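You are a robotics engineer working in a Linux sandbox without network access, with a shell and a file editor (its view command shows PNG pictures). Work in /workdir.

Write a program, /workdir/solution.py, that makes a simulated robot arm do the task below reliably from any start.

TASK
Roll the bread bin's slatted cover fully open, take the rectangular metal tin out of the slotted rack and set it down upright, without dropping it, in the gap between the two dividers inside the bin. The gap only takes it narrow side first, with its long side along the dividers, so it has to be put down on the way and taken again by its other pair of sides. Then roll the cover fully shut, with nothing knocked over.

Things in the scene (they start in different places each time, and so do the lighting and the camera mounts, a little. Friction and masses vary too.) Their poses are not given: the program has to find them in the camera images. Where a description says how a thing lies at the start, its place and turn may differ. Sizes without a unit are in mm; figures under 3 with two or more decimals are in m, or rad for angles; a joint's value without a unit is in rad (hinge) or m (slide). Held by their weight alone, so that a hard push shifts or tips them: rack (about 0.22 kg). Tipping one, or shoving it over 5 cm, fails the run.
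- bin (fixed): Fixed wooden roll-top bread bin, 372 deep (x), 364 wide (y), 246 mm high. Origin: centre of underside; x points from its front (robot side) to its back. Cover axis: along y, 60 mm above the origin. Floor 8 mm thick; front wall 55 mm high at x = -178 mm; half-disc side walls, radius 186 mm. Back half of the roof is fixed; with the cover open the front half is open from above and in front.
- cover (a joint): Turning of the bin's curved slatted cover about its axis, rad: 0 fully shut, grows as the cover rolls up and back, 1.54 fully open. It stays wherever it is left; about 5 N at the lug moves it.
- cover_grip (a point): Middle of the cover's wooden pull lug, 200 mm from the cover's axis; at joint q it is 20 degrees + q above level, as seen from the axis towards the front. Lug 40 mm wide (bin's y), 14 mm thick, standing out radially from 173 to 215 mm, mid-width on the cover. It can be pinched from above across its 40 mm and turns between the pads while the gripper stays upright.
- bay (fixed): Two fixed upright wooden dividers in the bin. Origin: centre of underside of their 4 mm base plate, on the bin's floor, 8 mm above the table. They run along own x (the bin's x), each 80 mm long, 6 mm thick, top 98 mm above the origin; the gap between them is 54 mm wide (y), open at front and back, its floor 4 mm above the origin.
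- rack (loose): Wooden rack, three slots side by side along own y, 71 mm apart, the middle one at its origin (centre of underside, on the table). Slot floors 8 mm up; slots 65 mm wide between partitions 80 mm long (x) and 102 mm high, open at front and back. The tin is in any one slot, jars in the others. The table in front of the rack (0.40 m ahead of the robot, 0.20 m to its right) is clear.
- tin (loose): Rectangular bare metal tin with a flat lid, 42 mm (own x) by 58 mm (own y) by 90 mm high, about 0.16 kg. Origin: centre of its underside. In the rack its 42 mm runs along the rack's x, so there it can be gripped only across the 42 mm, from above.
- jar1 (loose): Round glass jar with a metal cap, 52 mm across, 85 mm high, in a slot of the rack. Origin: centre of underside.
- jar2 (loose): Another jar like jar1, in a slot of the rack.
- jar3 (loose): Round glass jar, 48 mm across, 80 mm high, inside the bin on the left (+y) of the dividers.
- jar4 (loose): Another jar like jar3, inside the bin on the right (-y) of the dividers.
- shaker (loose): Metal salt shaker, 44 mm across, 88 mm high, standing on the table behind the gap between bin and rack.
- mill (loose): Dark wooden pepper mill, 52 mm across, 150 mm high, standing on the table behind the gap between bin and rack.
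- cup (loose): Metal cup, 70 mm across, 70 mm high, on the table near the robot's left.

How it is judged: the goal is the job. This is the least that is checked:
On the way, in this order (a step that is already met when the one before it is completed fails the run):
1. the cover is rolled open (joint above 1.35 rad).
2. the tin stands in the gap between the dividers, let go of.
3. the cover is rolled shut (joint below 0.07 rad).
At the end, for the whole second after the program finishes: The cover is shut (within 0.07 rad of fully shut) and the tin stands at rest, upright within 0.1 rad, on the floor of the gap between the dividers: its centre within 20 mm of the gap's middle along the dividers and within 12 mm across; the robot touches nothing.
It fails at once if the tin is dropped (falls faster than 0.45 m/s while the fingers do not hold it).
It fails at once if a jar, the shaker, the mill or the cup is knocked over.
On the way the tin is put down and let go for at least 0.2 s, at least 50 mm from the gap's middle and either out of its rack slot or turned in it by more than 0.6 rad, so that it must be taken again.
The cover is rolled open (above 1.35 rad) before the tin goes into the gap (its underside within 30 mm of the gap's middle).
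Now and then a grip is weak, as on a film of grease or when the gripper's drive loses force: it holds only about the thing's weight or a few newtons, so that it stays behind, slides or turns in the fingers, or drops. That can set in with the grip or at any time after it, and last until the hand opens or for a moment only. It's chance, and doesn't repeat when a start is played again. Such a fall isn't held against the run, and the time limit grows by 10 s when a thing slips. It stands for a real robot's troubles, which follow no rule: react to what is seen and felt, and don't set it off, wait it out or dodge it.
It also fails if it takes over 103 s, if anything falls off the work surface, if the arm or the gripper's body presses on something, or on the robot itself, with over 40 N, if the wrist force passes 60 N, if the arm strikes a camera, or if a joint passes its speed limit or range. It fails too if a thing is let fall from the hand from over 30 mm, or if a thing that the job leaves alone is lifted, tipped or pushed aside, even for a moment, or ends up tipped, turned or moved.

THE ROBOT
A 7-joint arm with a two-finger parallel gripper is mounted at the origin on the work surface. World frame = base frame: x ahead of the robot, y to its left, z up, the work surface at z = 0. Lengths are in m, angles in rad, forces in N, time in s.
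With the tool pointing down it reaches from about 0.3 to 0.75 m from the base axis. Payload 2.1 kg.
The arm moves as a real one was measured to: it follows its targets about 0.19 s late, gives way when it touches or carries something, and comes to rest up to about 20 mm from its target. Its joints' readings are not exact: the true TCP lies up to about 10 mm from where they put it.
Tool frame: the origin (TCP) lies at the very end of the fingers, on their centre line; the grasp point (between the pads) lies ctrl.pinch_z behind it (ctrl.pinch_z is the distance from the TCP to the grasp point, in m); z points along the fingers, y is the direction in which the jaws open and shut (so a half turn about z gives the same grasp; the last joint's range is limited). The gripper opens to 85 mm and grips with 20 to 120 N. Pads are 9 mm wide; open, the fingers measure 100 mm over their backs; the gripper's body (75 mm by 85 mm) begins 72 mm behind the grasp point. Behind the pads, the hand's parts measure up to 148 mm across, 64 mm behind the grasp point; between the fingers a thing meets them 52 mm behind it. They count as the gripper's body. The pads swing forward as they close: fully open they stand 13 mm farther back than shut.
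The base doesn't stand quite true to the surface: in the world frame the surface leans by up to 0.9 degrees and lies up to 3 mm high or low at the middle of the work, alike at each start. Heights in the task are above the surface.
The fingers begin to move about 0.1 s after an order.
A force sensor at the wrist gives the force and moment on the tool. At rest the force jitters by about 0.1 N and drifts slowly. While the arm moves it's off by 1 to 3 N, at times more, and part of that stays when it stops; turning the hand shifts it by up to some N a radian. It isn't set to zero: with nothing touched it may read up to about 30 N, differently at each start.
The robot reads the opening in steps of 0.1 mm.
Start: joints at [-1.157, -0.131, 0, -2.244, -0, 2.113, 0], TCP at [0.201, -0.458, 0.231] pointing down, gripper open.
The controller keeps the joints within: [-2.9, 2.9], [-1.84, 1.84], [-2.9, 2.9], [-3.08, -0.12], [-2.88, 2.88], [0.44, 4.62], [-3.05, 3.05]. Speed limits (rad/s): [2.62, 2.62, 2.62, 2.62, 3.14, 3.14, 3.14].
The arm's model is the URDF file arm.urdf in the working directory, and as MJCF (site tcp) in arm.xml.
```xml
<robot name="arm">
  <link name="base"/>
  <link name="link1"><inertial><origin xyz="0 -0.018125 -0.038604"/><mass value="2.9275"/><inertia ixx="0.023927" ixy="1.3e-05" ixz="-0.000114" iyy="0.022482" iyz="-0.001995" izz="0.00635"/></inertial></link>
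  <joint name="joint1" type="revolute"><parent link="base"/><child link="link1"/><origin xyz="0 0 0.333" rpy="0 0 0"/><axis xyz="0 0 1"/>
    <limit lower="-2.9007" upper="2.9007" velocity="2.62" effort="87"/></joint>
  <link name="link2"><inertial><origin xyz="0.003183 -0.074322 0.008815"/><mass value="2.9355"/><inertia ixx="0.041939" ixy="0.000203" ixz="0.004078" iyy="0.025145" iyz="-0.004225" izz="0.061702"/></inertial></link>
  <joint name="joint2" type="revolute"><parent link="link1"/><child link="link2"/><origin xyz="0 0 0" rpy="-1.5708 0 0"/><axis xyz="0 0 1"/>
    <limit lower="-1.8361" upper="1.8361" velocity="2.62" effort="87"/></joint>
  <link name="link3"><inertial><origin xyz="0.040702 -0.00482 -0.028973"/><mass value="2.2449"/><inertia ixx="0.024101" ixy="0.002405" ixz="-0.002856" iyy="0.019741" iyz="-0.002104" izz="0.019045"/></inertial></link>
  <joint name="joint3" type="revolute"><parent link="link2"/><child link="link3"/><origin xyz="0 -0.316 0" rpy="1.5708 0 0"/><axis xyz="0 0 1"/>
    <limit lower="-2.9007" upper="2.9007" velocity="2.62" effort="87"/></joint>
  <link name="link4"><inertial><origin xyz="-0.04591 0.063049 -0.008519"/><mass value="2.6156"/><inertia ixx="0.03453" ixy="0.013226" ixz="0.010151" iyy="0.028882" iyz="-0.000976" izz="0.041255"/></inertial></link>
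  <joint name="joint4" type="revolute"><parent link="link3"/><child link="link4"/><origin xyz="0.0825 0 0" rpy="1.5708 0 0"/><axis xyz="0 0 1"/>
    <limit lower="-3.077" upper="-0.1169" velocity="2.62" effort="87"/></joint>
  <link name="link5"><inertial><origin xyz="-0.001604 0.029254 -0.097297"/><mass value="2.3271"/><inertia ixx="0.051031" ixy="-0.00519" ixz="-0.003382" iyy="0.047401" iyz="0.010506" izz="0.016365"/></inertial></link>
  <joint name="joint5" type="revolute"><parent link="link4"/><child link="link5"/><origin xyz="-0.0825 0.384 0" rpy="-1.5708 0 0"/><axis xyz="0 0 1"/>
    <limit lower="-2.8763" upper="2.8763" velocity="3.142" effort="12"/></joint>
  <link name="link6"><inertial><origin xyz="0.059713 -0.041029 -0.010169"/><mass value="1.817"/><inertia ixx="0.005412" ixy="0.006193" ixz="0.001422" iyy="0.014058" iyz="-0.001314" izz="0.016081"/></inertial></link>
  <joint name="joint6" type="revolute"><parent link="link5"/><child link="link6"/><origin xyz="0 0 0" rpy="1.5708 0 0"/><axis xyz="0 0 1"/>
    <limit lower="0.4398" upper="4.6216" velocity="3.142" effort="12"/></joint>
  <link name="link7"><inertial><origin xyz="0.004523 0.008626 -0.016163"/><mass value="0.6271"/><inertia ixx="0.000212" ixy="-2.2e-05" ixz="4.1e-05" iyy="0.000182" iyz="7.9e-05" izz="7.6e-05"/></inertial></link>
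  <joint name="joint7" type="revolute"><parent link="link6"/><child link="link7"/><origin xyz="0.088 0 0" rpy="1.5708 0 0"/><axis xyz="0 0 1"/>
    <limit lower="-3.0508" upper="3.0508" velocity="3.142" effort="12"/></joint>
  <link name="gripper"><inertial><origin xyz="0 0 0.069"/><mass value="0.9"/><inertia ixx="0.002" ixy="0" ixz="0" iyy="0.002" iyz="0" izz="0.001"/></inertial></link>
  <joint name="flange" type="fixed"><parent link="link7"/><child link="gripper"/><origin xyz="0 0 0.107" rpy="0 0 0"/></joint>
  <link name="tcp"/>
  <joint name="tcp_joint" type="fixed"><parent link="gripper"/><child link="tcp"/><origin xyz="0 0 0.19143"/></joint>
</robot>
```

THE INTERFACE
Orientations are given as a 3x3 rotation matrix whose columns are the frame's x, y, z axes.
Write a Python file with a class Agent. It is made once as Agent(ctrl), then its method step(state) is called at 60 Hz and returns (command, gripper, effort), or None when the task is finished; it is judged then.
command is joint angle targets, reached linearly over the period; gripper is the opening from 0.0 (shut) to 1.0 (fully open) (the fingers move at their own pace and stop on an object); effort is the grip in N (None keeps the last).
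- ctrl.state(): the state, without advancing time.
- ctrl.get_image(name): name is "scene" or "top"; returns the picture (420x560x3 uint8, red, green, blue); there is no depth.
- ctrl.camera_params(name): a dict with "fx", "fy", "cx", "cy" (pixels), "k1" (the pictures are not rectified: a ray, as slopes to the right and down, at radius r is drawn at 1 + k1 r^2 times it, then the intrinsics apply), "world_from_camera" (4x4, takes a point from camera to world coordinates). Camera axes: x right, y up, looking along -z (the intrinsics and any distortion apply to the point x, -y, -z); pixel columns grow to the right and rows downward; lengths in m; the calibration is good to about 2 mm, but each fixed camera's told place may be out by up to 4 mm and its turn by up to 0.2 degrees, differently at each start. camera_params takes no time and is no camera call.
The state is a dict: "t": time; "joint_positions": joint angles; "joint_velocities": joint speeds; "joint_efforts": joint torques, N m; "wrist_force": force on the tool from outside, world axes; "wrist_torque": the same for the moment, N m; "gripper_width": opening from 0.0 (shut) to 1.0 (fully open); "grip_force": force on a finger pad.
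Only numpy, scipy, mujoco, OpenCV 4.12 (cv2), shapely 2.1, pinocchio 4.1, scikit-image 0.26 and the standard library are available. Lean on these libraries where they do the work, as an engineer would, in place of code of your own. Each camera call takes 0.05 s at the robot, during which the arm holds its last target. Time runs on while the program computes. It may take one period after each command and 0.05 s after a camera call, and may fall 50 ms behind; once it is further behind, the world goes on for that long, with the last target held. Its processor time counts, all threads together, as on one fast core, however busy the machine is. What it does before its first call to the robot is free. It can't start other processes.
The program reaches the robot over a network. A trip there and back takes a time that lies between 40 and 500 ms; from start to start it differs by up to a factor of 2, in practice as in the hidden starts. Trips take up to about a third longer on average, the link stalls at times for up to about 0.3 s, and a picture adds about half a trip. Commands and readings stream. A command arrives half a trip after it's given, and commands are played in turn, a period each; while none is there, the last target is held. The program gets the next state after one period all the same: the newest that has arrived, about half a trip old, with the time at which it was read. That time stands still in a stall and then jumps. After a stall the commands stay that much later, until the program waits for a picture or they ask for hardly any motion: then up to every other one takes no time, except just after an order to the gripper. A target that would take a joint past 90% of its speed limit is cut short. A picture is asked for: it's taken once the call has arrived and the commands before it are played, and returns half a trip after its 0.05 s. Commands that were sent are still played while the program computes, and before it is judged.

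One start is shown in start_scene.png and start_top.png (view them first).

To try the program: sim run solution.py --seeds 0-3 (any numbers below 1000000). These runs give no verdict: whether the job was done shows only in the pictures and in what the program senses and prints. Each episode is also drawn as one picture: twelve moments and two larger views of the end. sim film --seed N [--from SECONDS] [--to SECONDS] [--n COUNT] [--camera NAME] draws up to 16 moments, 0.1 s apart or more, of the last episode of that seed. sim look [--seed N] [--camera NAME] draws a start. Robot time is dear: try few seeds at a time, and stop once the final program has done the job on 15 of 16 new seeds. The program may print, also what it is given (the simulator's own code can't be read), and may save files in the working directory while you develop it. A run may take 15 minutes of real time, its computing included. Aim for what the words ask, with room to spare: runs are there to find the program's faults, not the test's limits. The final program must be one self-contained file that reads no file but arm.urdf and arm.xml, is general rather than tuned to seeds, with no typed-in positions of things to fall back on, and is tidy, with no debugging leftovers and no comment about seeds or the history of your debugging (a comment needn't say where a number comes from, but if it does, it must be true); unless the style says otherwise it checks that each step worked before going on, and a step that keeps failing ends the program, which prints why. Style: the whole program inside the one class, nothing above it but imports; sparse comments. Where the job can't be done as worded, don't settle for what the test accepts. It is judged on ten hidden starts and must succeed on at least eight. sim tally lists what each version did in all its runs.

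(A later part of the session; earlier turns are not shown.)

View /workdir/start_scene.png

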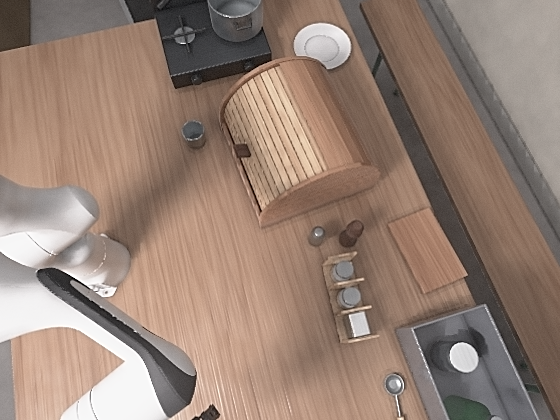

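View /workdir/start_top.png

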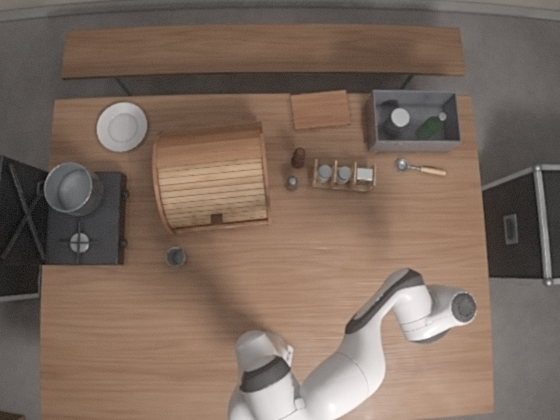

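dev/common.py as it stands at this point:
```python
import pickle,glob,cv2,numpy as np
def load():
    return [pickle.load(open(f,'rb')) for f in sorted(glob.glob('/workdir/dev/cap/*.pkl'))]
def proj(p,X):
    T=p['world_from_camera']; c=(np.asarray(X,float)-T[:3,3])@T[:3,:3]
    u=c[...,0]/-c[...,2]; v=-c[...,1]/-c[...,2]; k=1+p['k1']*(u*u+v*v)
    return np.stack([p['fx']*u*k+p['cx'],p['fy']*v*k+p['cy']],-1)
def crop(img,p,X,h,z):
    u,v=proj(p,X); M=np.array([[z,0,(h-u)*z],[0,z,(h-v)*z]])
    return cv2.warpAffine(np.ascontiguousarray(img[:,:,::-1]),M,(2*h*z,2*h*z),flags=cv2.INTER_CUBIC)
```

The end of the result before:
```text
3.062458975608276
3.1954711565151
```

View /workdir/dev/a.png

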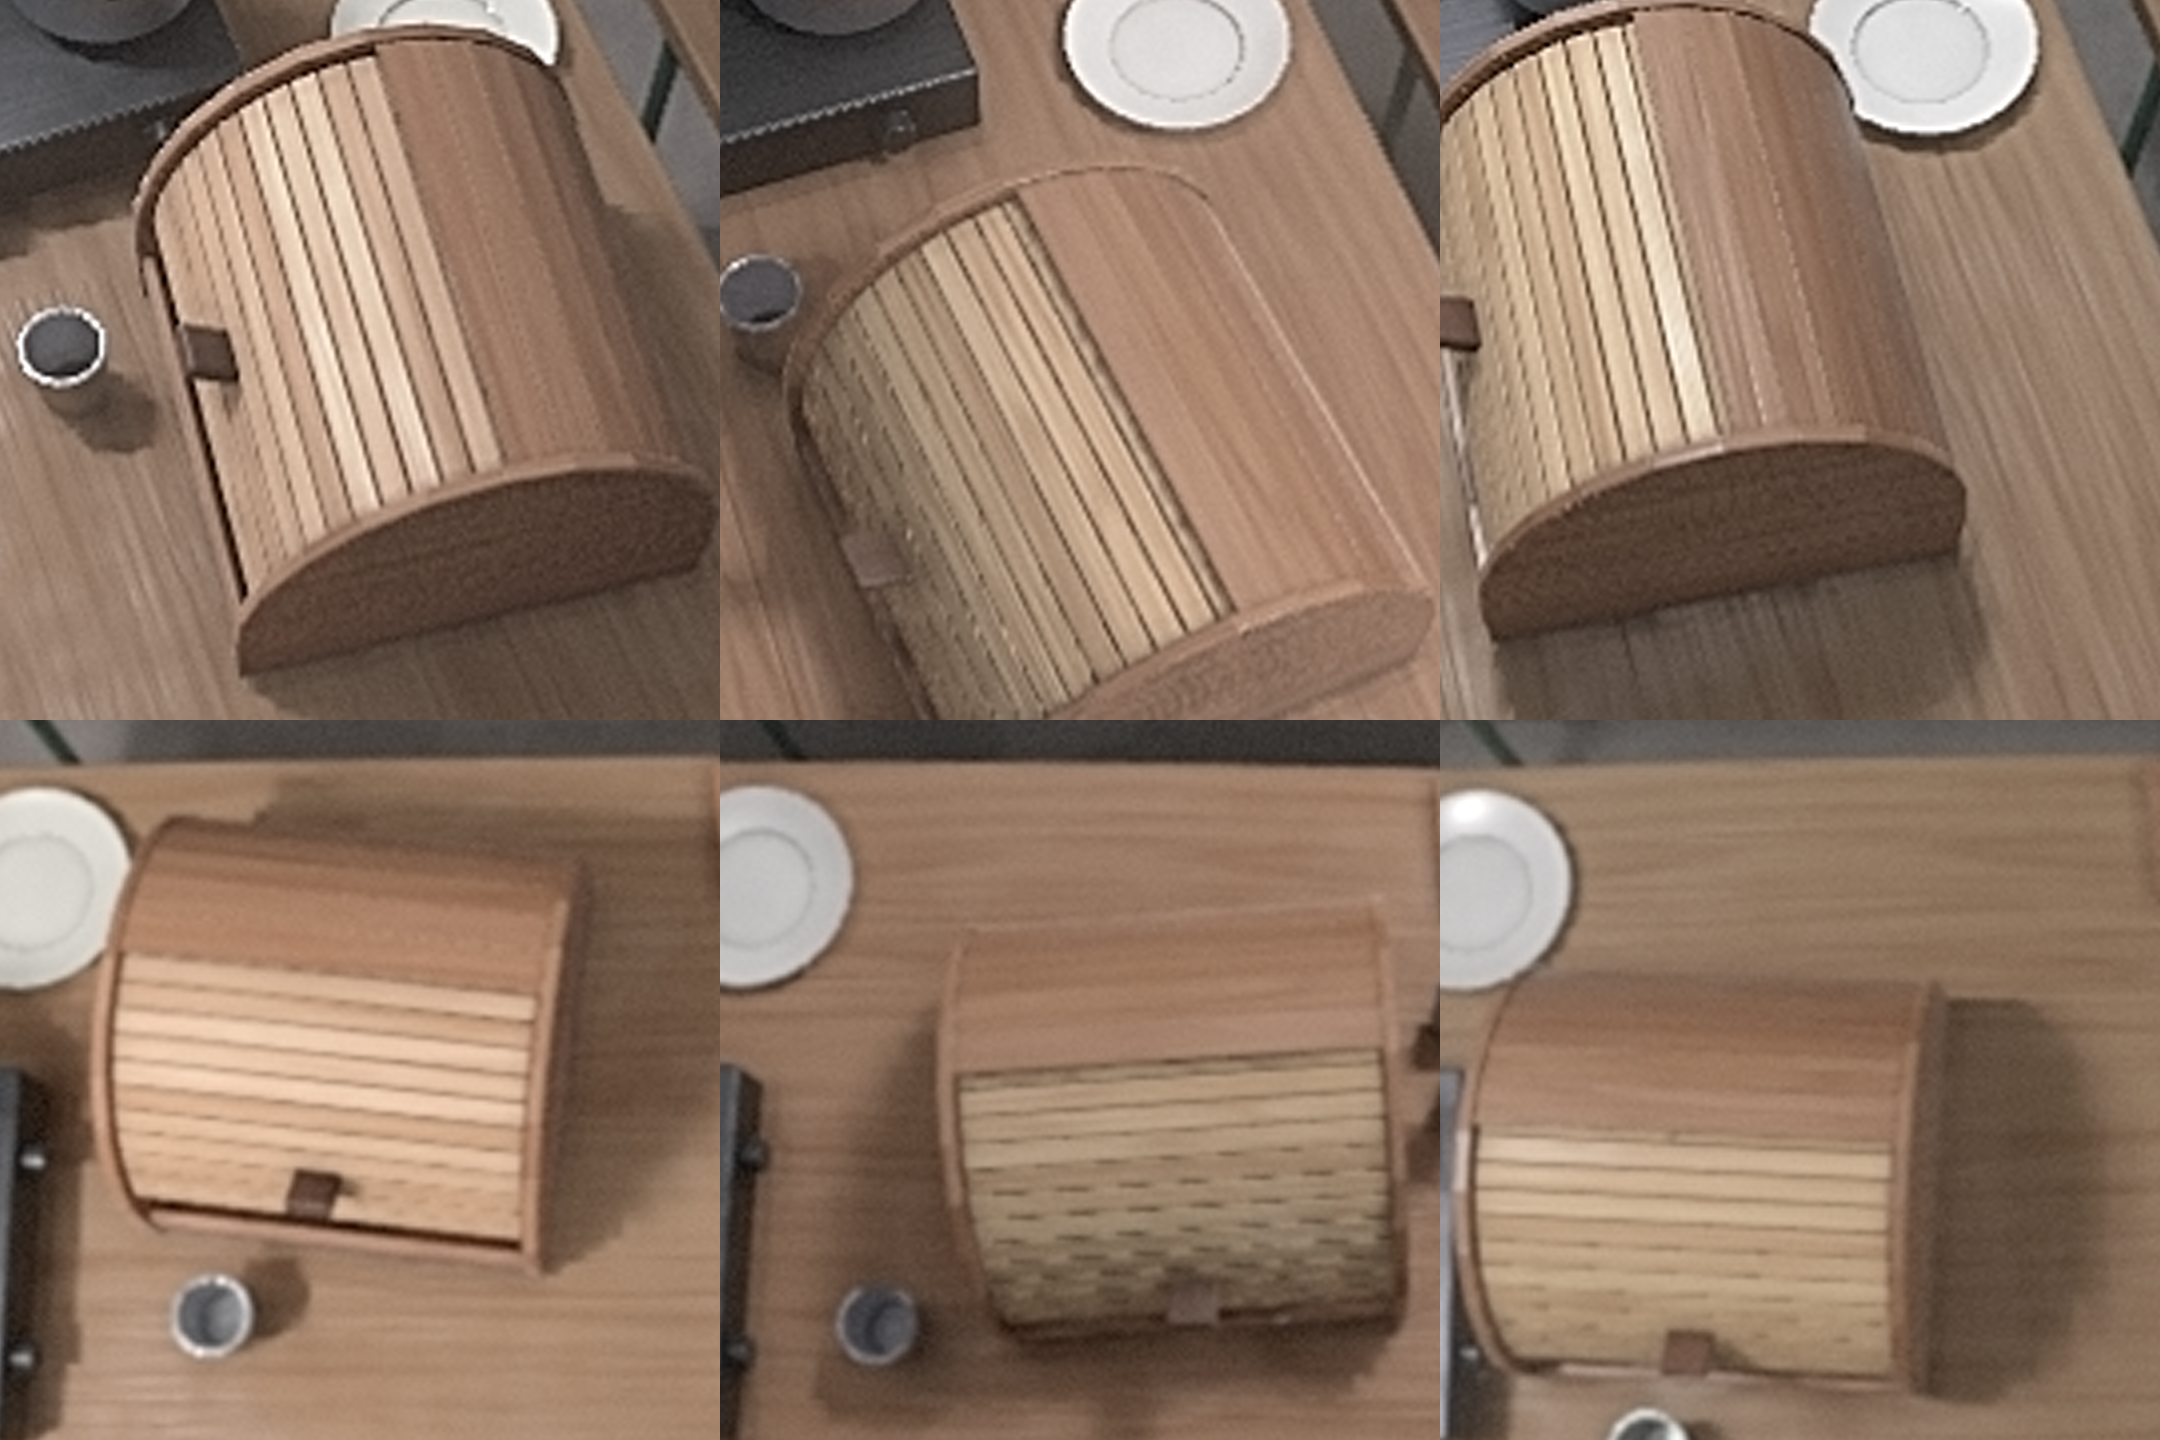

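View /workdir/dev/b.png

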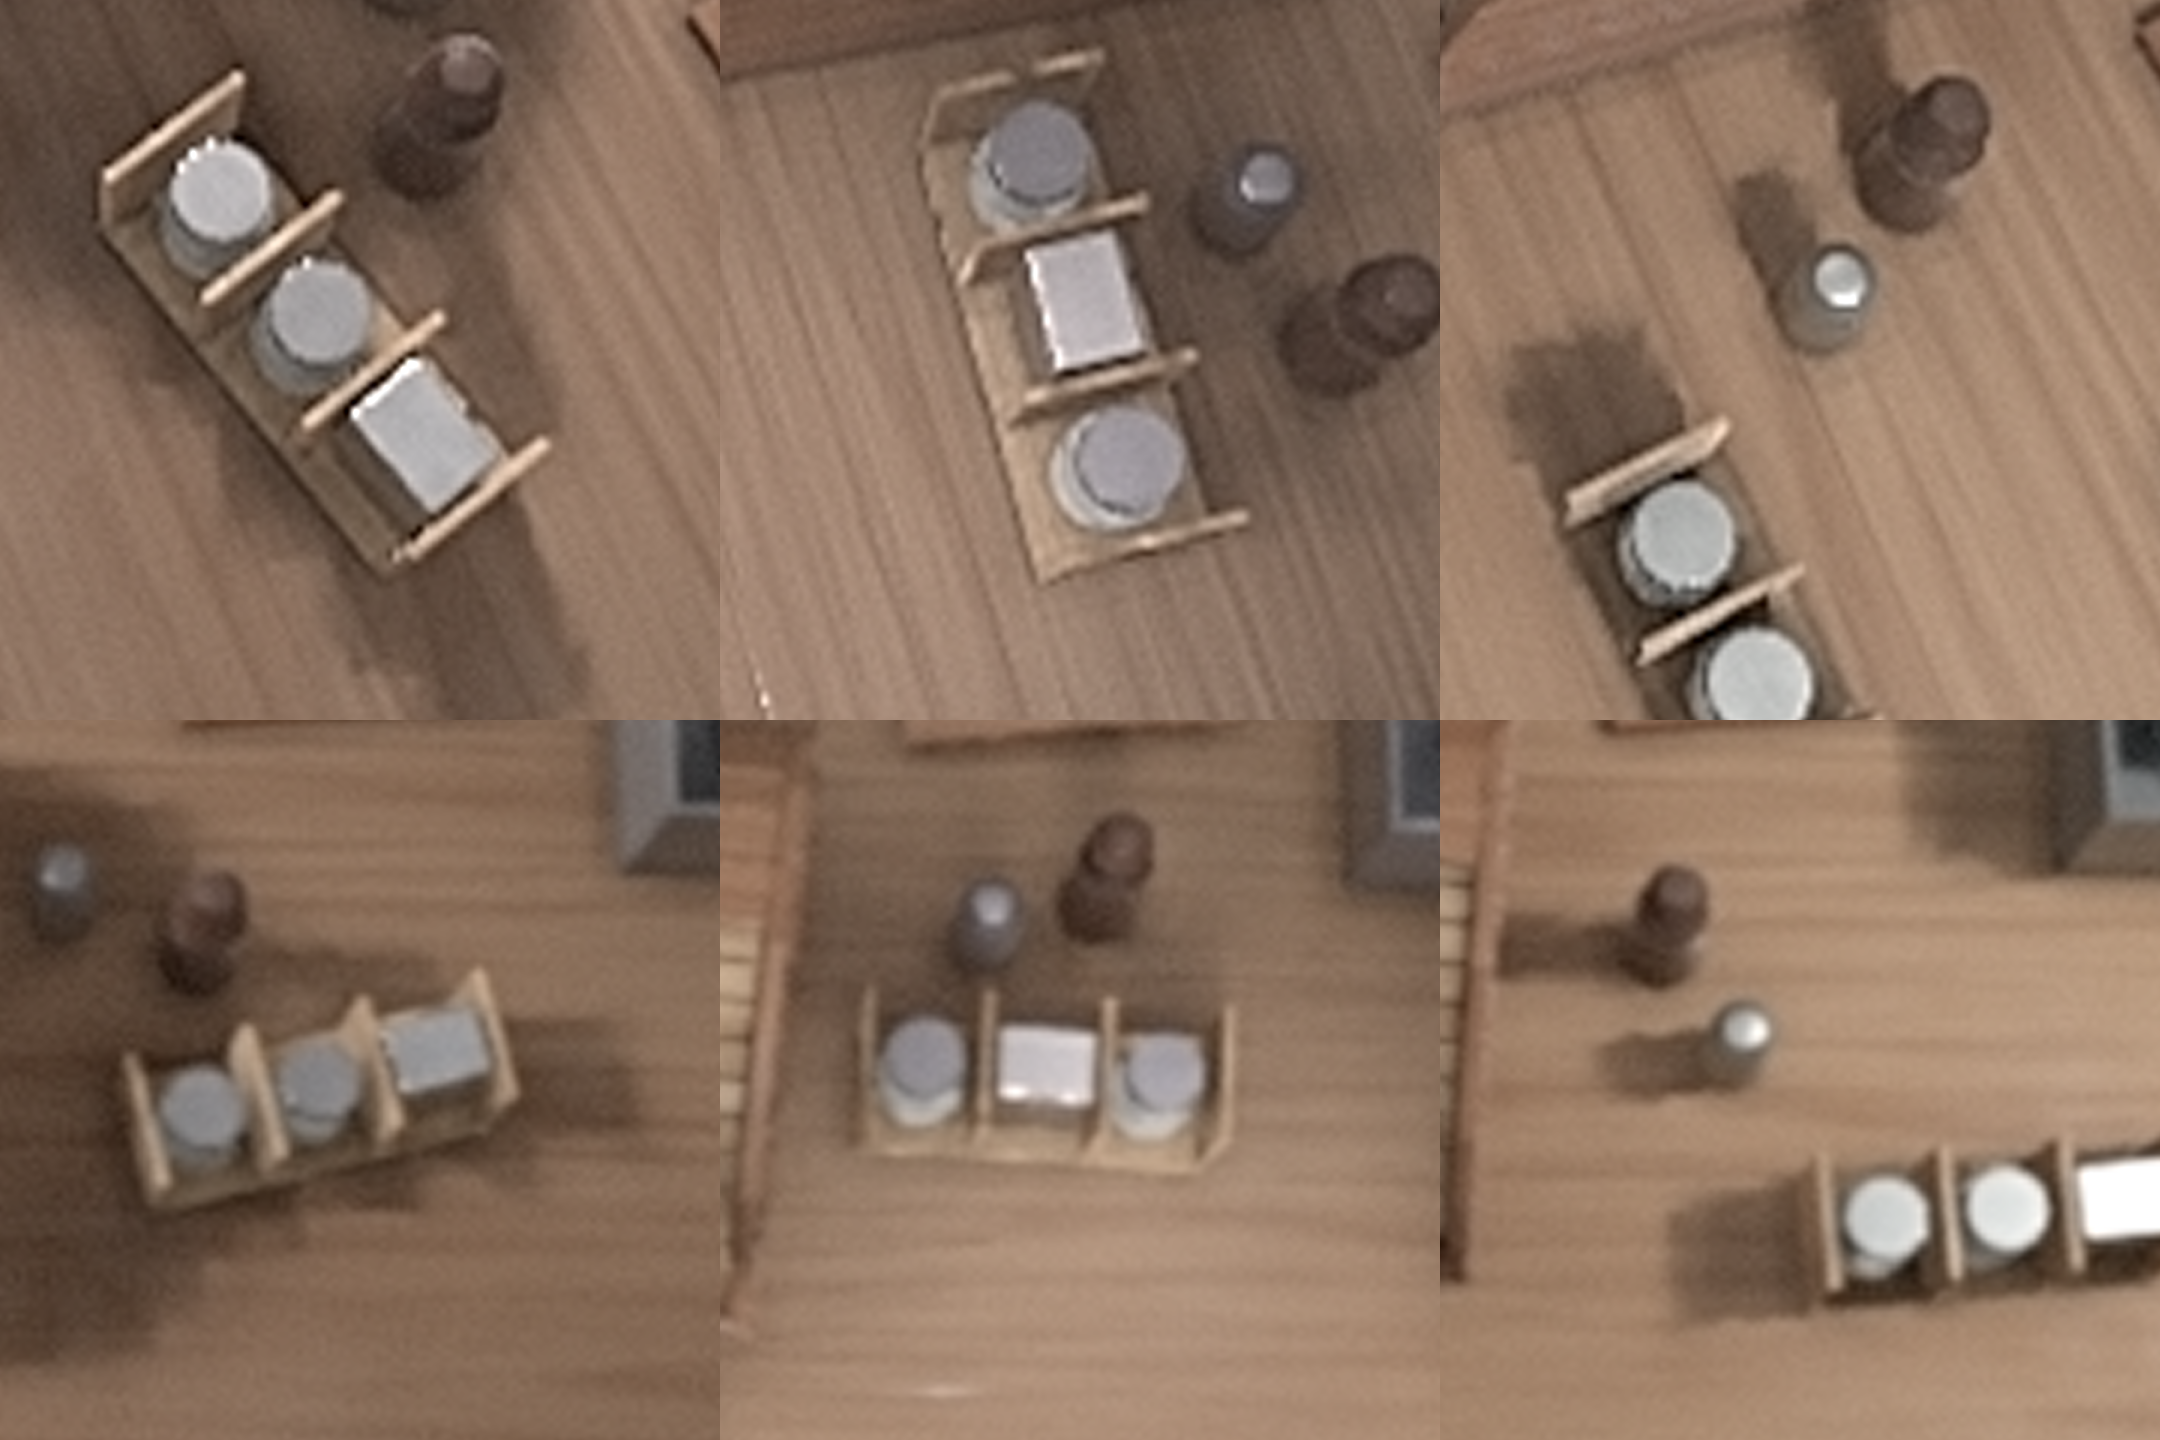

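```bash
cd /workdir; mkdir -p dev/log; cat > dev/ident.py <<'E'
import numpy as np, pickle, time, mujoco
from scipy.spatial.transform import Rotation as Rot
class Agent:
    def __init__(s, ctrl):
        s.c=ctrl; s.m=mujoco.MjModel.from_xml_path('arm.xml'); s.d=mujoco.MjData(s.m)
        s.q=np.array([-1.157,-0.131,0,-2.244,0,2.113,0]); s.log=[]; s.g=s.run(); s.w=1.; s.ims=[]
    def fk(s,q):
        s.d.qpos[:]=q; mujoco.mj_kinematics(s.m,s.d); mujoco.mj_comPos(s.m,s.d)
        J=np.zeros((6,7)); mujoco.mj_jacSite(s.m,s.d,J[:3],J[3:],0)
        return s.d.site_xpos[0].copy(), s.d.site_xmat[0].reshape(3,3).copy(), J
    def ik(s,p,yaw,q):
        R=Rot.from_euler('xz',[np.pi,yaw]).as_matrix(); q=q.copy(); idx=[0,1,3,4,5,6]
        for _ in range(3):
            P,M,J=s.fk(q); e=np.r_[p-P,Rot.from_matrix(R@M.T).as_rotvec()]
            q[idx]+=np.linalg.solve(J[:,idx],e)
        return q
    def move(s,p,yaw,T,hold):
        p0,y0=s.p,s.yaw; p=np.array(p); n=int(T*60)
        for i in range(1,n+1):
            u=i/n; u=u**3*(10-15*u+6*u*u)
            s.q=s.ik(p0+(p-p0)*u,y0+(yaw-y0)*u,s.q); yield
        s.p,s.yaw=p,yaw
        for i in range(int(hold*60)): yield
    def snap(s):
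        s.ims.append((s.st,{n:(s.c.get_image(n),s.c.camera_params(n)) for n in('scene','top')}))
    def run(s):
        s.p,R,_=s.fk(s.q); s.yaw=np.arctan2(R[1,0],R[0,0]); print(s.yaw,R)
        yield from s.move([.40,-.2,.25],0,2,1)
        yield from s.move([.36,-.2,.10],0,1.5,1)
        s.snap()
        s.w=.5
        yield from s.move([.36,-.2,.10],-1.57,1.2,1)
        s.snap()
        s.w=0
        yield from s.move([.36,-.2,.30],-1.57,3,1)
        s.w=1
        yield from s.move([.55,-.2,.30],-1.57,1.5,1)
        yield from s.move([.55,-.17,.30],-1.57,2,.7)
        yield from s.move([.52,-.17,.30],-1.57,2,.7)
        yield from s.move([.52,-.17,.27],-1.57,2,.7)
        yield from s.move([.45,.2,.33],0,2,1)
        s.snap()
        yield from s.move([.70,.2,.33],0,2,1)
        yield from s.move([.5,.2,.33],0,3,1)
        yield from s.move([.5,.17,.33],0,1,1)
    def step(s, st):
        s.st=st
        try: next(s.g)
        except StopIteration:
            pickle.dump((s.log,s.ims),open('/workdir/dev/log/id%d.pkl'%time.time_ns(),'wb')); return None
        s.log.append((st,s.q.copy(),s.w))
        return s.q,s.w,40
E
sim run dev/ident.py --seeds 0-1; ls dev/log pics; python3 -c "import matplotlib"
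```

```text
seed 0: ran (36.84 s)
  peaks (forces smoothed over 0.04 s; joint_speed as a share of its limit): {'wrist_N': 2.84, 'joint_speed': 0.66}
  printed:
    -1.1569990403704682 [[ 4.02089016e-01 -9.15600580e-01  6.66874425e-06]
     [-9.15600581e-01 -4.02089016e-01  2.92860107e-06]
     [-3.05646935e-14 -7.28346443e-06 -1.00000000e+00]]
seed 1: ran (37.22 s)
  peaks (forces smoothed over 0.04 s; joint_speed as a share of its limit): {'wrist_N': 1.12, 'joint_speed': 0.66}
  printed:
    -1.1569990403704682 [[ 4.02089016e-01 -9.15600580e-01  6.66874425e-06]
     [-9.15600581e-01 -4.02089016e-01  2.92860107e-06]
     [-3.05646935e-14 -7.28346443e-06 -1.00000000e+00]]
seed 0 drawn, picture: /workdir/pics/film_18_0.png
seed 1 drawn, picture: /workdir/pics/film_18_1.png
2 run
dev/log:
id1799213210295326248.pkl
id1799213210665260209.pkl

pics:
film_18_0.png
film_18_1.png
look_1.png
Traceback (most recent call last):
  File "<string>", line 1, in <module>
    import matplotlib
ModuleNotFoundError: No module named 'matplotlib'
```

```bash
cd /workdir/dev; cat >> common.py <<'E'
import mujoco
from scipy.spatial.transform import Rotation as Rot
m=mujoco.MjModel.from_xml_path('/workdir/arm.xml'); d=mujoco.MjData(m)
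def fk(q):
    d.qpos[:]=q; mujoco.mj_kinematics(m,d); mujoco.mj_comPos(m,d)
    J=np.zeros((6,7)); mujoco.mj_jacSite(m,d,J[:3],J[3:],0)
    return d.site_xpos[0].copy(), d.site_xmat[0].reshape(3,3).copy(), J
def grav(q):
    d.qpos[:]=q; d.qvel[:]=0; mujoco.mj_forward(m,d); return d.qfrc_bias.copy()
def plot(fn,panels,W=1800,H=190):
    out=[]
    cols=[(200,0,0),(0,150,0),(0,0,220),(0,160,200),(160,0,160),(90,90,90),(200,160,0)]
    x0=min(np.min(p[1]) for p in panels);x1=max(np.max(p[1]) for p in panels)
    for name,x,Y in panels:
        Y=np.asarray(Y,float).reshape(len(x),-1); im=np.full((H,W,3),255,np.uint8)
        lo,hi=np.nanmin(Y),np.nanmax(Y); hi+=1e-9
        fy=lambda y:H-6-(y-lo)/(hi-lo)*(H-12); fx=lambda x:50+(x-x0)/(x1-x0)*(W-60)
        st=max(1,int((x1-x0)/25))
        for t in range(int(x0),int(x1)+1,st):
            cv2.line(im,(int(fx(t)),0),(int(fx(t)),H),(230,230,230)); cv2.putText(im,str(t),(int(fx(t)),H-3),0,.35,(0,0,0))
        cv2.line(im,(0,int(fy(0))),(W,int(fy(0))),(180,180,180))
        for k in range(Y.shape[1]): cv2.polylines(im,[np.c_[fx(np.asarray(x)),fy(Y[:,k])].astype(np.int32)],False,cols[k%7],1,cv2.LINE_AA)
        cv2.putText(im,'%.3g'%hi,(0,12),0,.45,(0,0,0));cv2.putText(im,'%.3g'%lo,(0,H-5),0,.45,(0,0,0));cv2.putText(im,name,(70,14),0,.5,(0,0,0)); im[-1]=0
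        out.append(im)
    cv2.imwrite(fn,np.vstack(out))
E
cat > id1.py <<'E'
from common import *
fs=sorted(glob.glob('log/id*.pkl'))
for f in fs[::-1]:
    log,ims=pickle.load(open(f,'rb'))
    t=np.array([l[0]['t'] for l in log]); q=np.array([l[0]['joint_positions'] for l in log]); c=np.array([l[1] for l in log])
    v=np.array([l[0]['joint_velocities'] for l in log]);tau=np.array([l[0]['joint_efforts'] for l in log])-np.array([grav(x) for x in q])
    print(t[:20],np.unique(np.round(np.diff(t),3),return_counts=True))
P=np.array([fk(x)[0] for x in q]);C=np.array([fk(x)[0] for x in c])
plot('a.png',[('perr',t,(P-C)*1e3),('qerr',t,np.clip(c-q,-.04,.04)),('v',t,np.clip(v,-.2,.2)),('tau0-3',t,tau[:,:4]),('tau4-6',t,tau[:,4:]),('F',t,[l[0]['wrist_force']-log[0][0]['wrist_force'] for l in log]),('T',t,[l[0]['wrist_torque']-log[0][0]['wrist_torque'] for l in log]),('w',t,[(l[0]['gripper_width'],l[2],l[0]['grip_force']/40) for l in log])])
rows=[]
for n in ('scene','top'):
    r=[]
    for st,I in ims:
        im,p=I[n];X,R,_=fk(st['joint_positions']); cr=crop(im,p,X+[0,0,.05],60,5); u=proj(p,X+[0,0,.05])
        w=st['gripper_width']*.085/2
        for o in ([0,0,0],[0,w,0],[0,-w,0],[0,0,-.09]):
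            cv2.circle(cr,tuple(((proj(p,X+R@o)-u+60)*5).astype(int)),3,(0,0,255),-1)
        r.append(cr)
    rows.append(np.hstack(r))
cv2.imwrite('b.png',np.vstack(rows))
E
python3 id1.py
```

View /workdir/dev/a.png

View /workdir/dev/b.png

View /workdir/pics/film_18_0.png

```text
[0.     0.     0.     0.     0.     0.0167 0.0333 0.05   0.0667 0.0833
 0.1    0.1167 0.125  0.15   0.1667 0.1833 0.1917 0.2167 0.2333 0.25  ] (array([0.   , 0.008, 0.017, 0.025, 0.525, 0.533]), array([   4,  186, 1678,  186,    1,    2]))
[0.     0.     0.     0.     0.025  0.0333 0.05   0.0667 0.0917 0.1
 0.125  0.1333 0.15   0.175  0.1833 0.2    0.2167 0.2333 0.25   0.2667] (array([0.   , 0.008, 0.017, 0.025, 0.083, 0.192, 0.225, 0.242, 0.267,
       0.408, 0.417]), array([ 61, 503, 983, 501,   2,   1,   1,   1,   1,   2,   1]))
```

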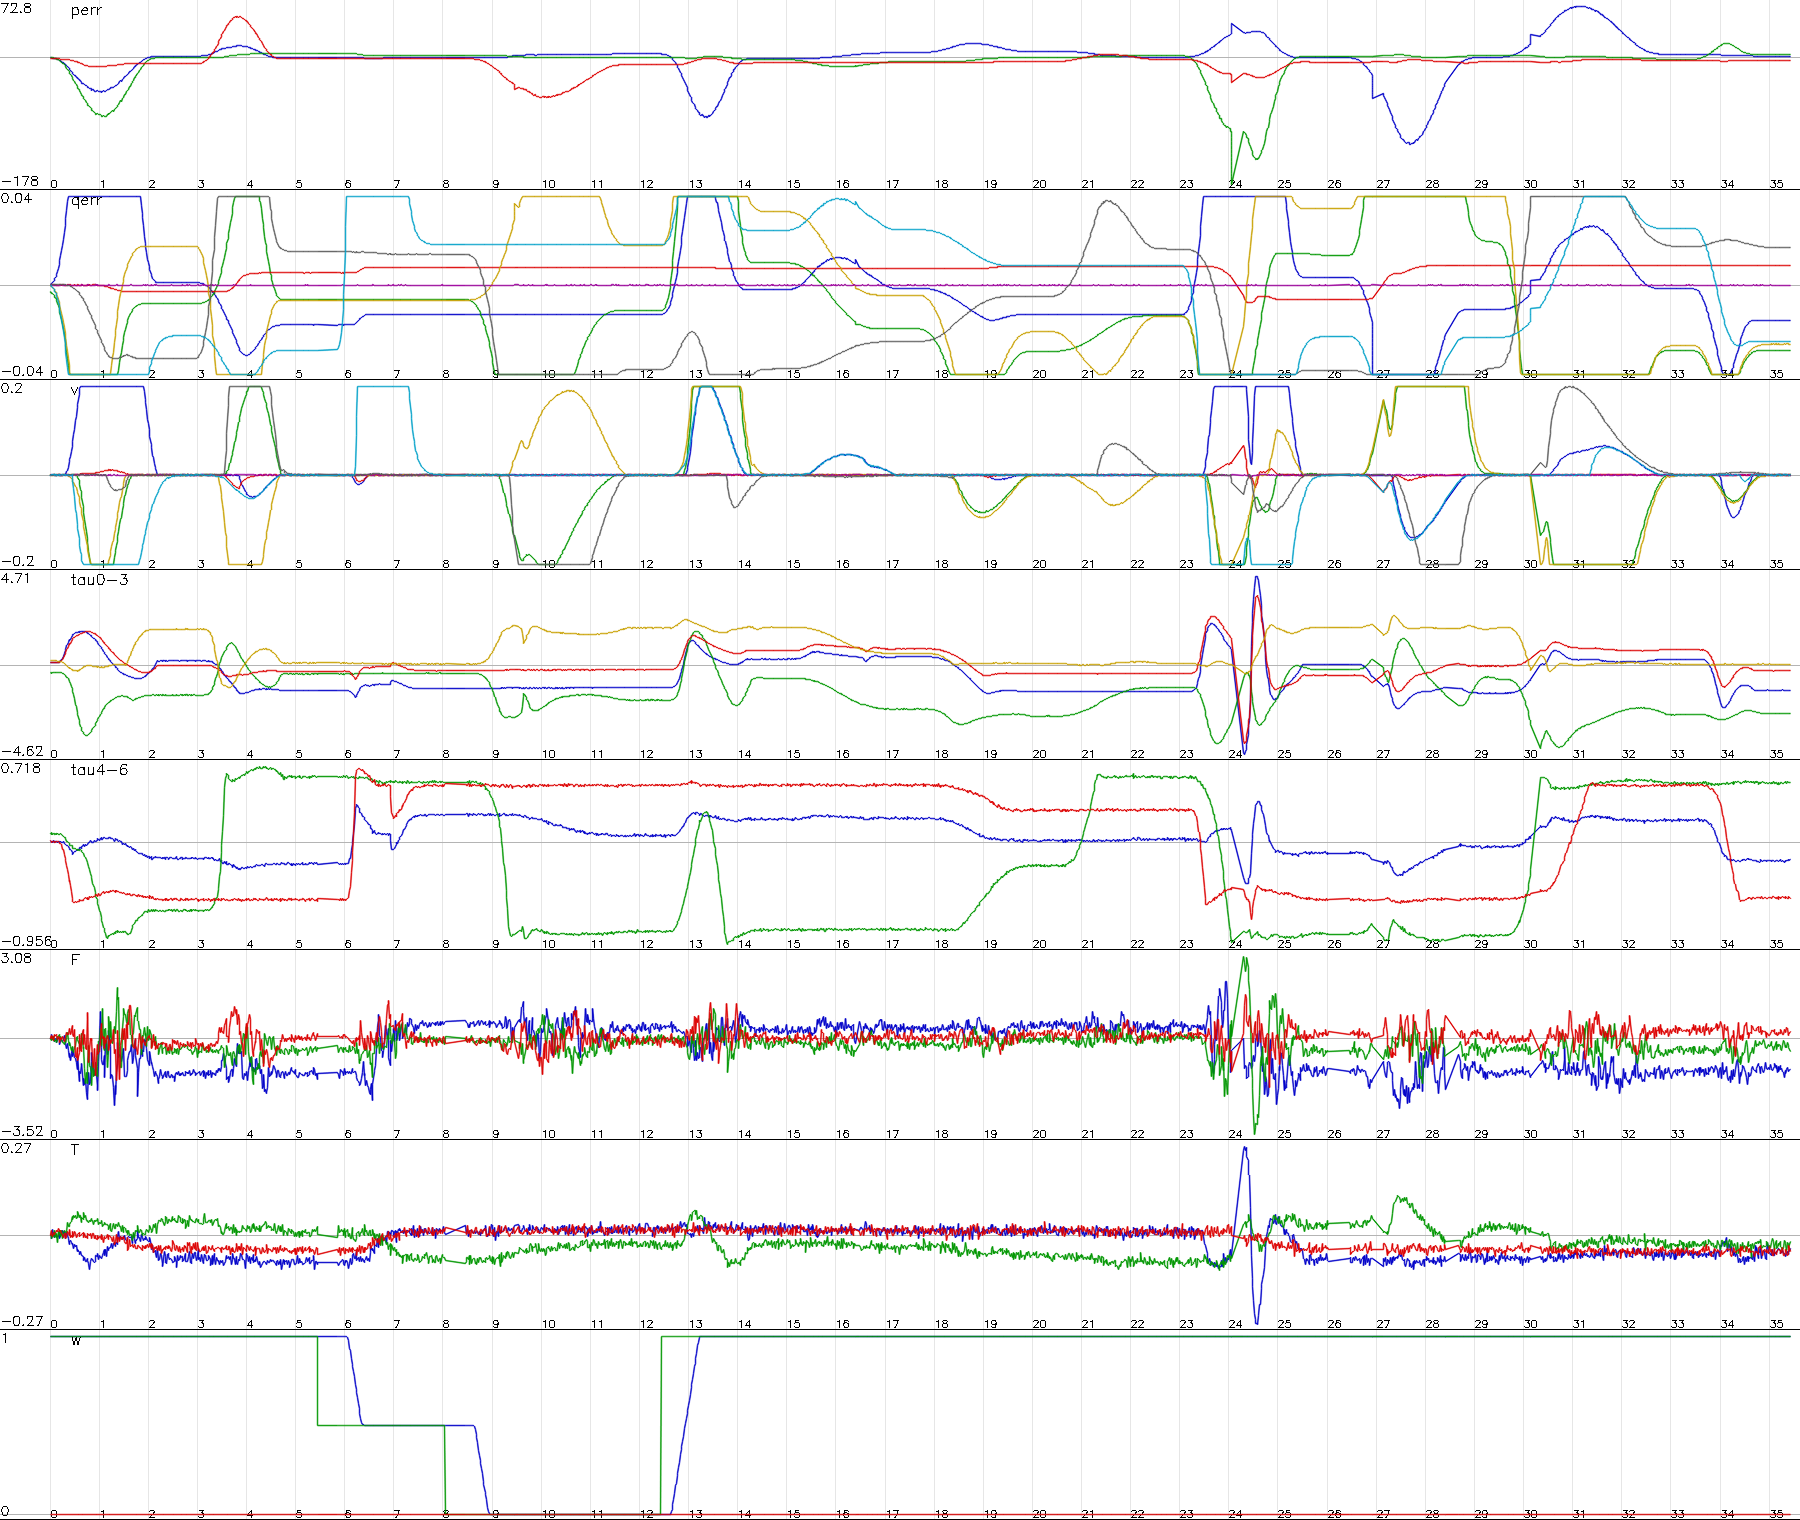

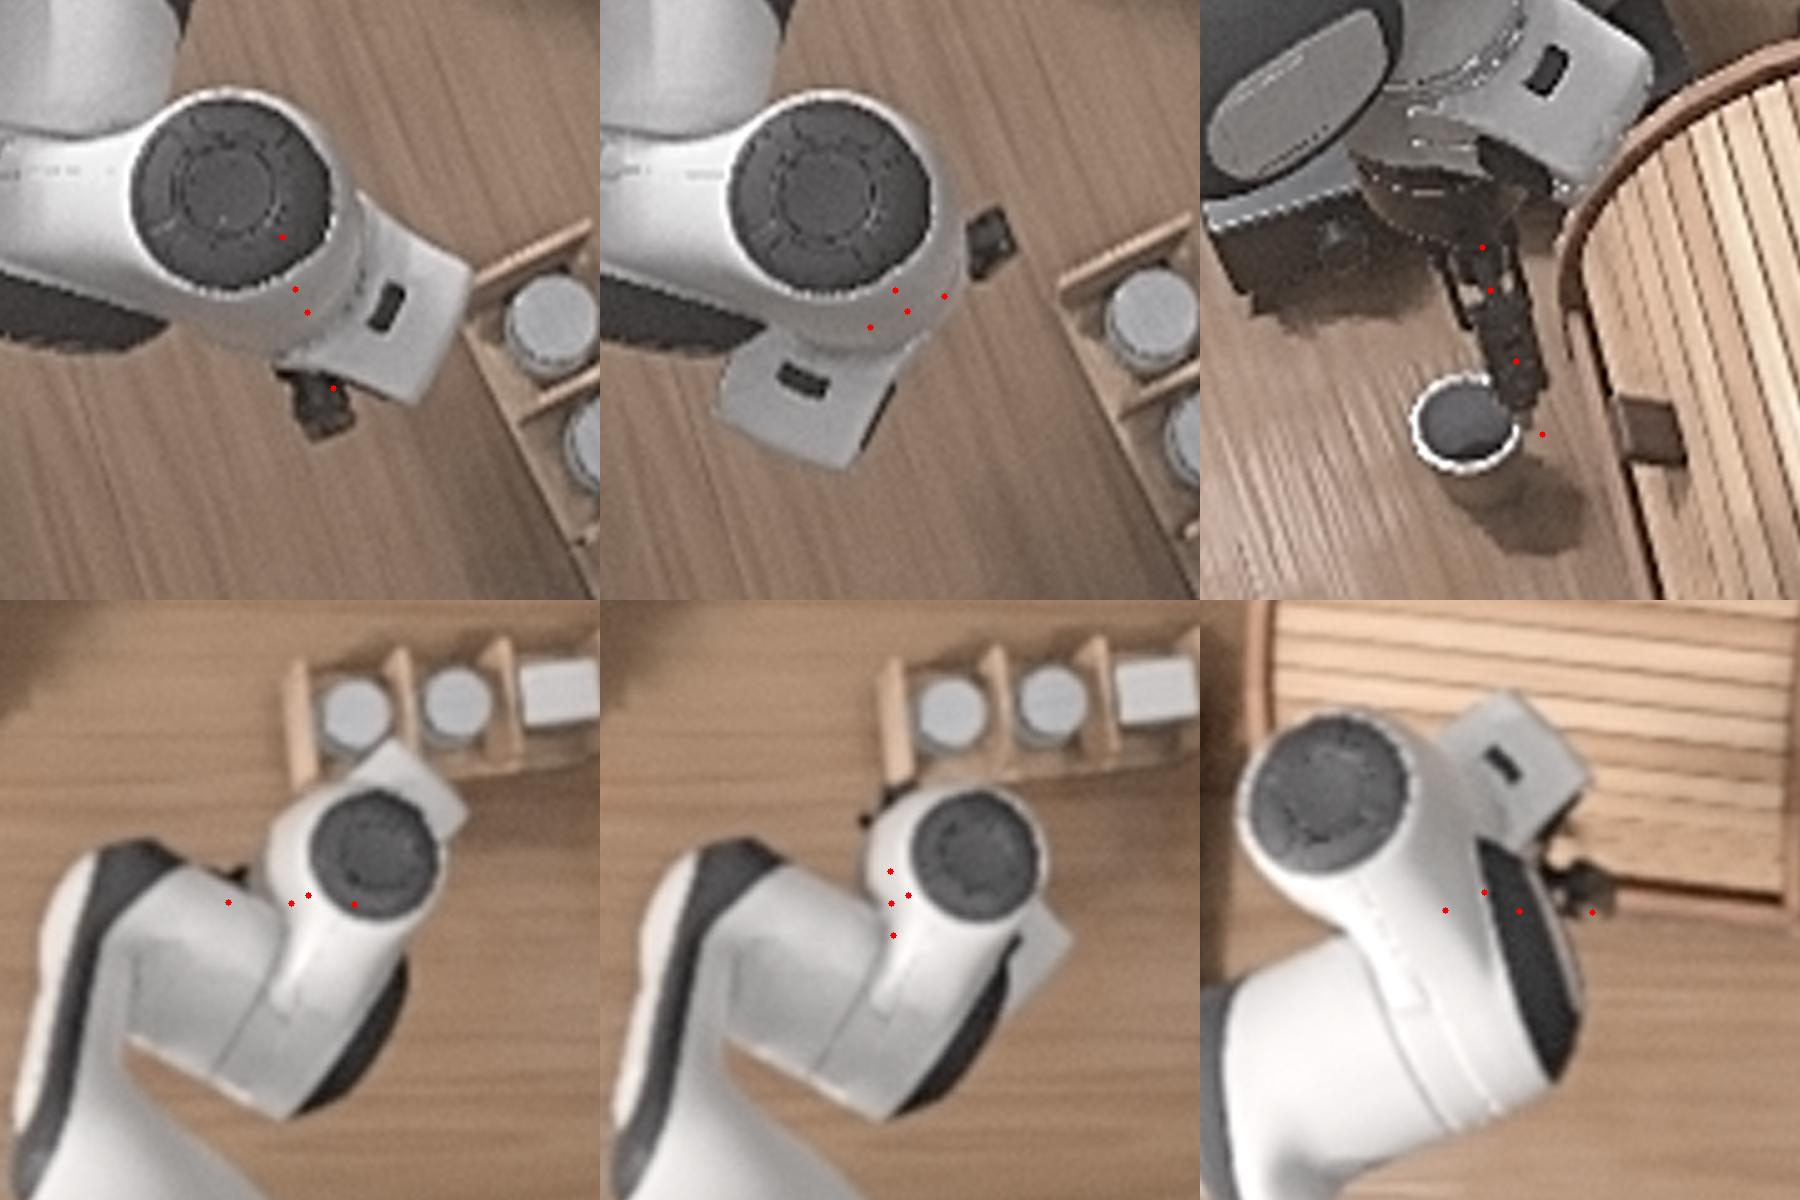

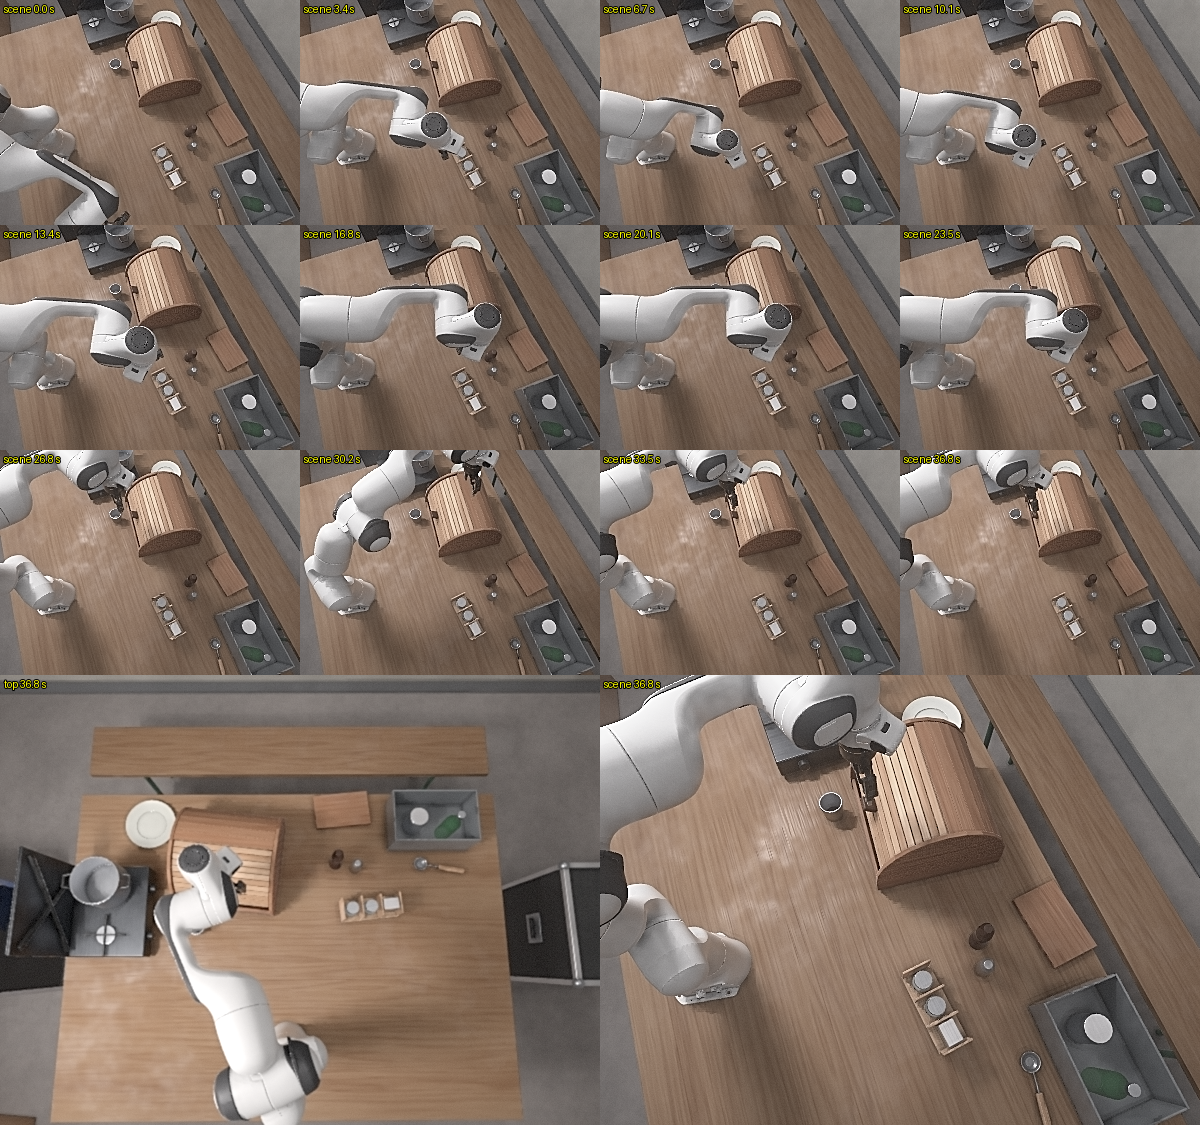

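```bash
cd /workdir/dev; cat > id2.py <<'E'
from common import *
np.set_printoptions(precision=3,suppress=True,linewidth=150)
fs=sorted(glob.glob('log/id*.pkl'))
for f in fs[::-1]:
    log,ims=pickle.load(open(f,'rb'))
    t=np.array([l[0]['t'] for l in log]); q=np.array([l[0]['joint_positions'] for l in log]); c=np.array([l[1] for l in log])
    v=np.array([l[0]['joint_velocities'] for l in log]);G=np.array([grav(x) for x in q]);tau=np.array([l[0]['joint_efforts'] for l in log])-G
    idx=[i for i in range(35,len(t)) if np.abs(c[i]-c[i-35]).max()<1e-5]
    A=[];b=[]
    for i in idx:
        J=fk(q[i])[2]; e=c[i]-q[i]
        A.append(np.c_[np.diag(e),J[:3].T@J[:3]@e,J[3:].T@J[3:]@e,J[2],np.eye(7)]);b.append(tau[i])
    A=np.vstack(A);b=np.hstack(b); x=np.linalg.lstsq(A,b,rcond=1e-9)[0]; print(x,(A@x-b).reshape(-1,7).std(0))
    # dynamics: best delay
    if f==fs[-1]:
      for lag in range(8,26):
        A=[];b=[]
        for i in list(range(40,300))+list(range(600,1400)):
            J=fk(q[i])[2]; e=c[i-lag]-q[i]
            A.append(np.c_[np.diag(e),J[:3].T@J[:3]@e,J[3:].T@J[3:]@e,-np.diag(v[i]),-J[:3].T@J[:3]@v[i],-J[3:].T@J[3:]@v[i],J[2],np.eye(7)]);b.append(tau[i])
        A=np.vstack(A);b=np.hstack(b); x=np.linalg.lstsq(A,b,rcond=1e-9)[0]; print(lag,x[:19],(A@x-b).std())
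    for j in range(7):
        for s in (1,-1):
            k=(s*v[:,j]>.015)&(s*v[:,j]<.12)&(np.abs(v).max(1)<.3)
            if k.sum(): print(j,s,k.sum(),np.percentile(tau[k,j],[15,50,85]))
E
python3 id2.py
```

```text
[  53.922   54.53    36.49    25.477 -546.025   24.959   18.189  299.616    5.255    2.958    0.005    1.474   -0.022   -1.083    0.072   -0.135
    0.026] [0.147 0.131 0.114 0.215 0.125 0.144 0.043]
8 [  44.878   34.992    5.576   16.446 4115.501   25.958   22.907  147.355   -2.508    9.97     7.153  -11.163    4.872  -34.816    4.958    5.785
   24.708   -0.694    1.319] 0.30880165709612517
9 [  50.432   37.667    7.43    17.853 3737.699   26.778   22.911  164.162   -1.871   10.51     7.534   -9.732    5.191  -34.042    4.891    5.504
   25.848   -0.549    1.367] 0.28396360918236646
10 [  56.157   40.465   10.353   19.244 3292.246   27.373   22.597  182.329   -0.998   10.915    7.877   -8.273    5.462  -32.983    4.737    5.146
   26.665   -0.382    1.428] 0.2583515372376115
11 [  61.699   43.353   14.366   20.556 2793.504   27.743   22.002  201.408    0.076   11.11     8.169   -6.861    5.667  -31.567    4.5      4.737
   27.005   -0.211    1.504] 0.23344767021573892
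12 [  66.594   46.293   19.284   21.717 2269.491   27.919   21.206  220.606    1.257   11.022    8.392   -5.593    5.784  -29.723    4.193    4.306
   26.698   -0.062    1.594] 0.21172036903863367
13 [  70.357   49.237   24.681   22.657 1760.015   27.967   20.333  238.779    2.4     10.6      8.525   -4.578    5.796  -27.405    3.83     3.884
   25.58     0.037    1.7  ] 0.19654307663766876
14 [  72.635   52.105   29.956   23.32  1308.76    27.964   19.526  254.603    3.342    9.844    8.543   -3.91     5.694  -24.625    3.426    3.493
   23.55     0.068    1.823] 0.19114492517747556
15 [ 73.354  54.769  34.505  23.685 950.756  27.977  18.901 266.923   3.958   8.808   8.413  -3.641   5.479 -21.472   2.993   3.143  20.615   0.028
   1.965] 0.196652032381102
16 [ 72.762  57.055  37.915  23.769 701.736  28.034  18.518 275.108   4.209   7.587   8.103  -3.763   5.162 -18.106   2.538   2.828  16.91   -0.065
   2.127] 0.21112018735346672
17 [ 71.331  58.781  40.072  23.628 555.803  28.125  18.36  279.22    4.144   6.286   7.594  -4.215   4.766 -14.715   2.062   2.531  12.657  -0.186
   2.31 ] 0.23086266340897038
18 [ 69.593  59.823  41.131  23.336 491.853  28.212  18.364 279.921   3.875   4.986   6.89   -4.909   4.316 -11.473   1.569   2.235   8.104  -0.308
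   2.507] 0.252355875708628
19 [ 67.991  60.149  41.39   22.966 483.166  28.258  18.447 278.198   3.529   3.73    6.022  -5.747   3.836  -8.505   1.063   1.927   3.461  -0.414
   2.711] 0.27309306105401004
20 [ 66.817  59.834  41.159  22.58  505.145  28.231  18.536 275.093   3.211   2.528   5.039  -6.645   3.343  -5.883   0.549   1.602  -1.126  -0.497
   2.912] 0.2915721479337531
21 [ 66.211  59.025  40.682  22.224 539.196  28.117  18.583 271.501   2.991   1.366   3.992  -7.539   2.85   -3.633   0.034   1.26   -5.584  -0.557
   3.103] 0.3070223862502883
22 [ 66.188  57.9    40.098  21.927 574.089  27.918  18.564 268.058   2.905   0.221   2.929  -8.385   2.364  -1.748  -0.474   0.907  -9.895  -0.601
   3.278] 0.31915565422602565
23 [ 66.671  56.635  39.431  21.71  606.33   27.646  18.482 265.08    2.953  -0.933   1.883  -9.16    1.887  -0.214  -0.97    0.547 -14.075  -0.635
   3.437] 0.3280067289731064
24 [ 67.503  55.372  38.596  21.587 640.063  27.321  18.364 262.54    3.106  -2.115   0.873  -9.857   1.418   0.979  -1.45    0.184 -18.143  -0.667
   3.578] 0.33385591932953035
25 [ 68.446  54.222  37.42   21.57  686.675  26.977  18.256 260.064   3.305  -3.331  -0.097 -10.48    0.954   1.827  -1.914  -0.182 -22.099  -0.698
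   3.704] 0.33721248934797177
0 1 146 [0.148 0.463 1.218]
0 -1 48 [-2.063 -1.275 -1.026]
1 1 55 [-1.358 -0.886  0.748]
1 -1 216 [-3.018 -2.584 -1.575]
2 -1 15 [-0.982 -0.967 -0.943]
3 1 115 [1.719 1.935 2.142]
3 -1 279 [0.045 0.118 0.186]
5 1 110 [0.583 0.614 0.626]
5 -1 86 [-0.885 -0.867 -0.845]
6 1 138 [0.528 0.537 0.547]
6 -1 75 [-0.559 -0.536 -0.522]
[  52.972   54.448   38.07    24.358 -866.553   25.072   18.299  301.167    5.059    2.975   -0.005    1.483   -0.033   -1.097    0.071   -0.134
    0.029] [0.148 0.131 0.117 0.229 0.127 0.145 0.044]
0 1 151 [0.131 0.497 1.09 ]
0 -1 52 [-2.161 -1.418 -1.027]
1 1 69 [-1.311 -0.687  0.422]
1 -1 220 [-3.008 -2.575 -1.567]
2 1 3 [-3.98  -3.918 -3.746]
2 -1 9 [-0.437 -0.301 -0.262]
3 1 140 [1.715 1.962 2.146]
3 -1 281 [0.045 0.117 0.183]
5 1 119 [0.582 0.612 0.627]
5 -1 85 [-0.888 -0.865 -0.844]
6 1 139 [0.527 0.536 0.547]
6 -1 91 [-0.554 -0.538 -0.522]
```

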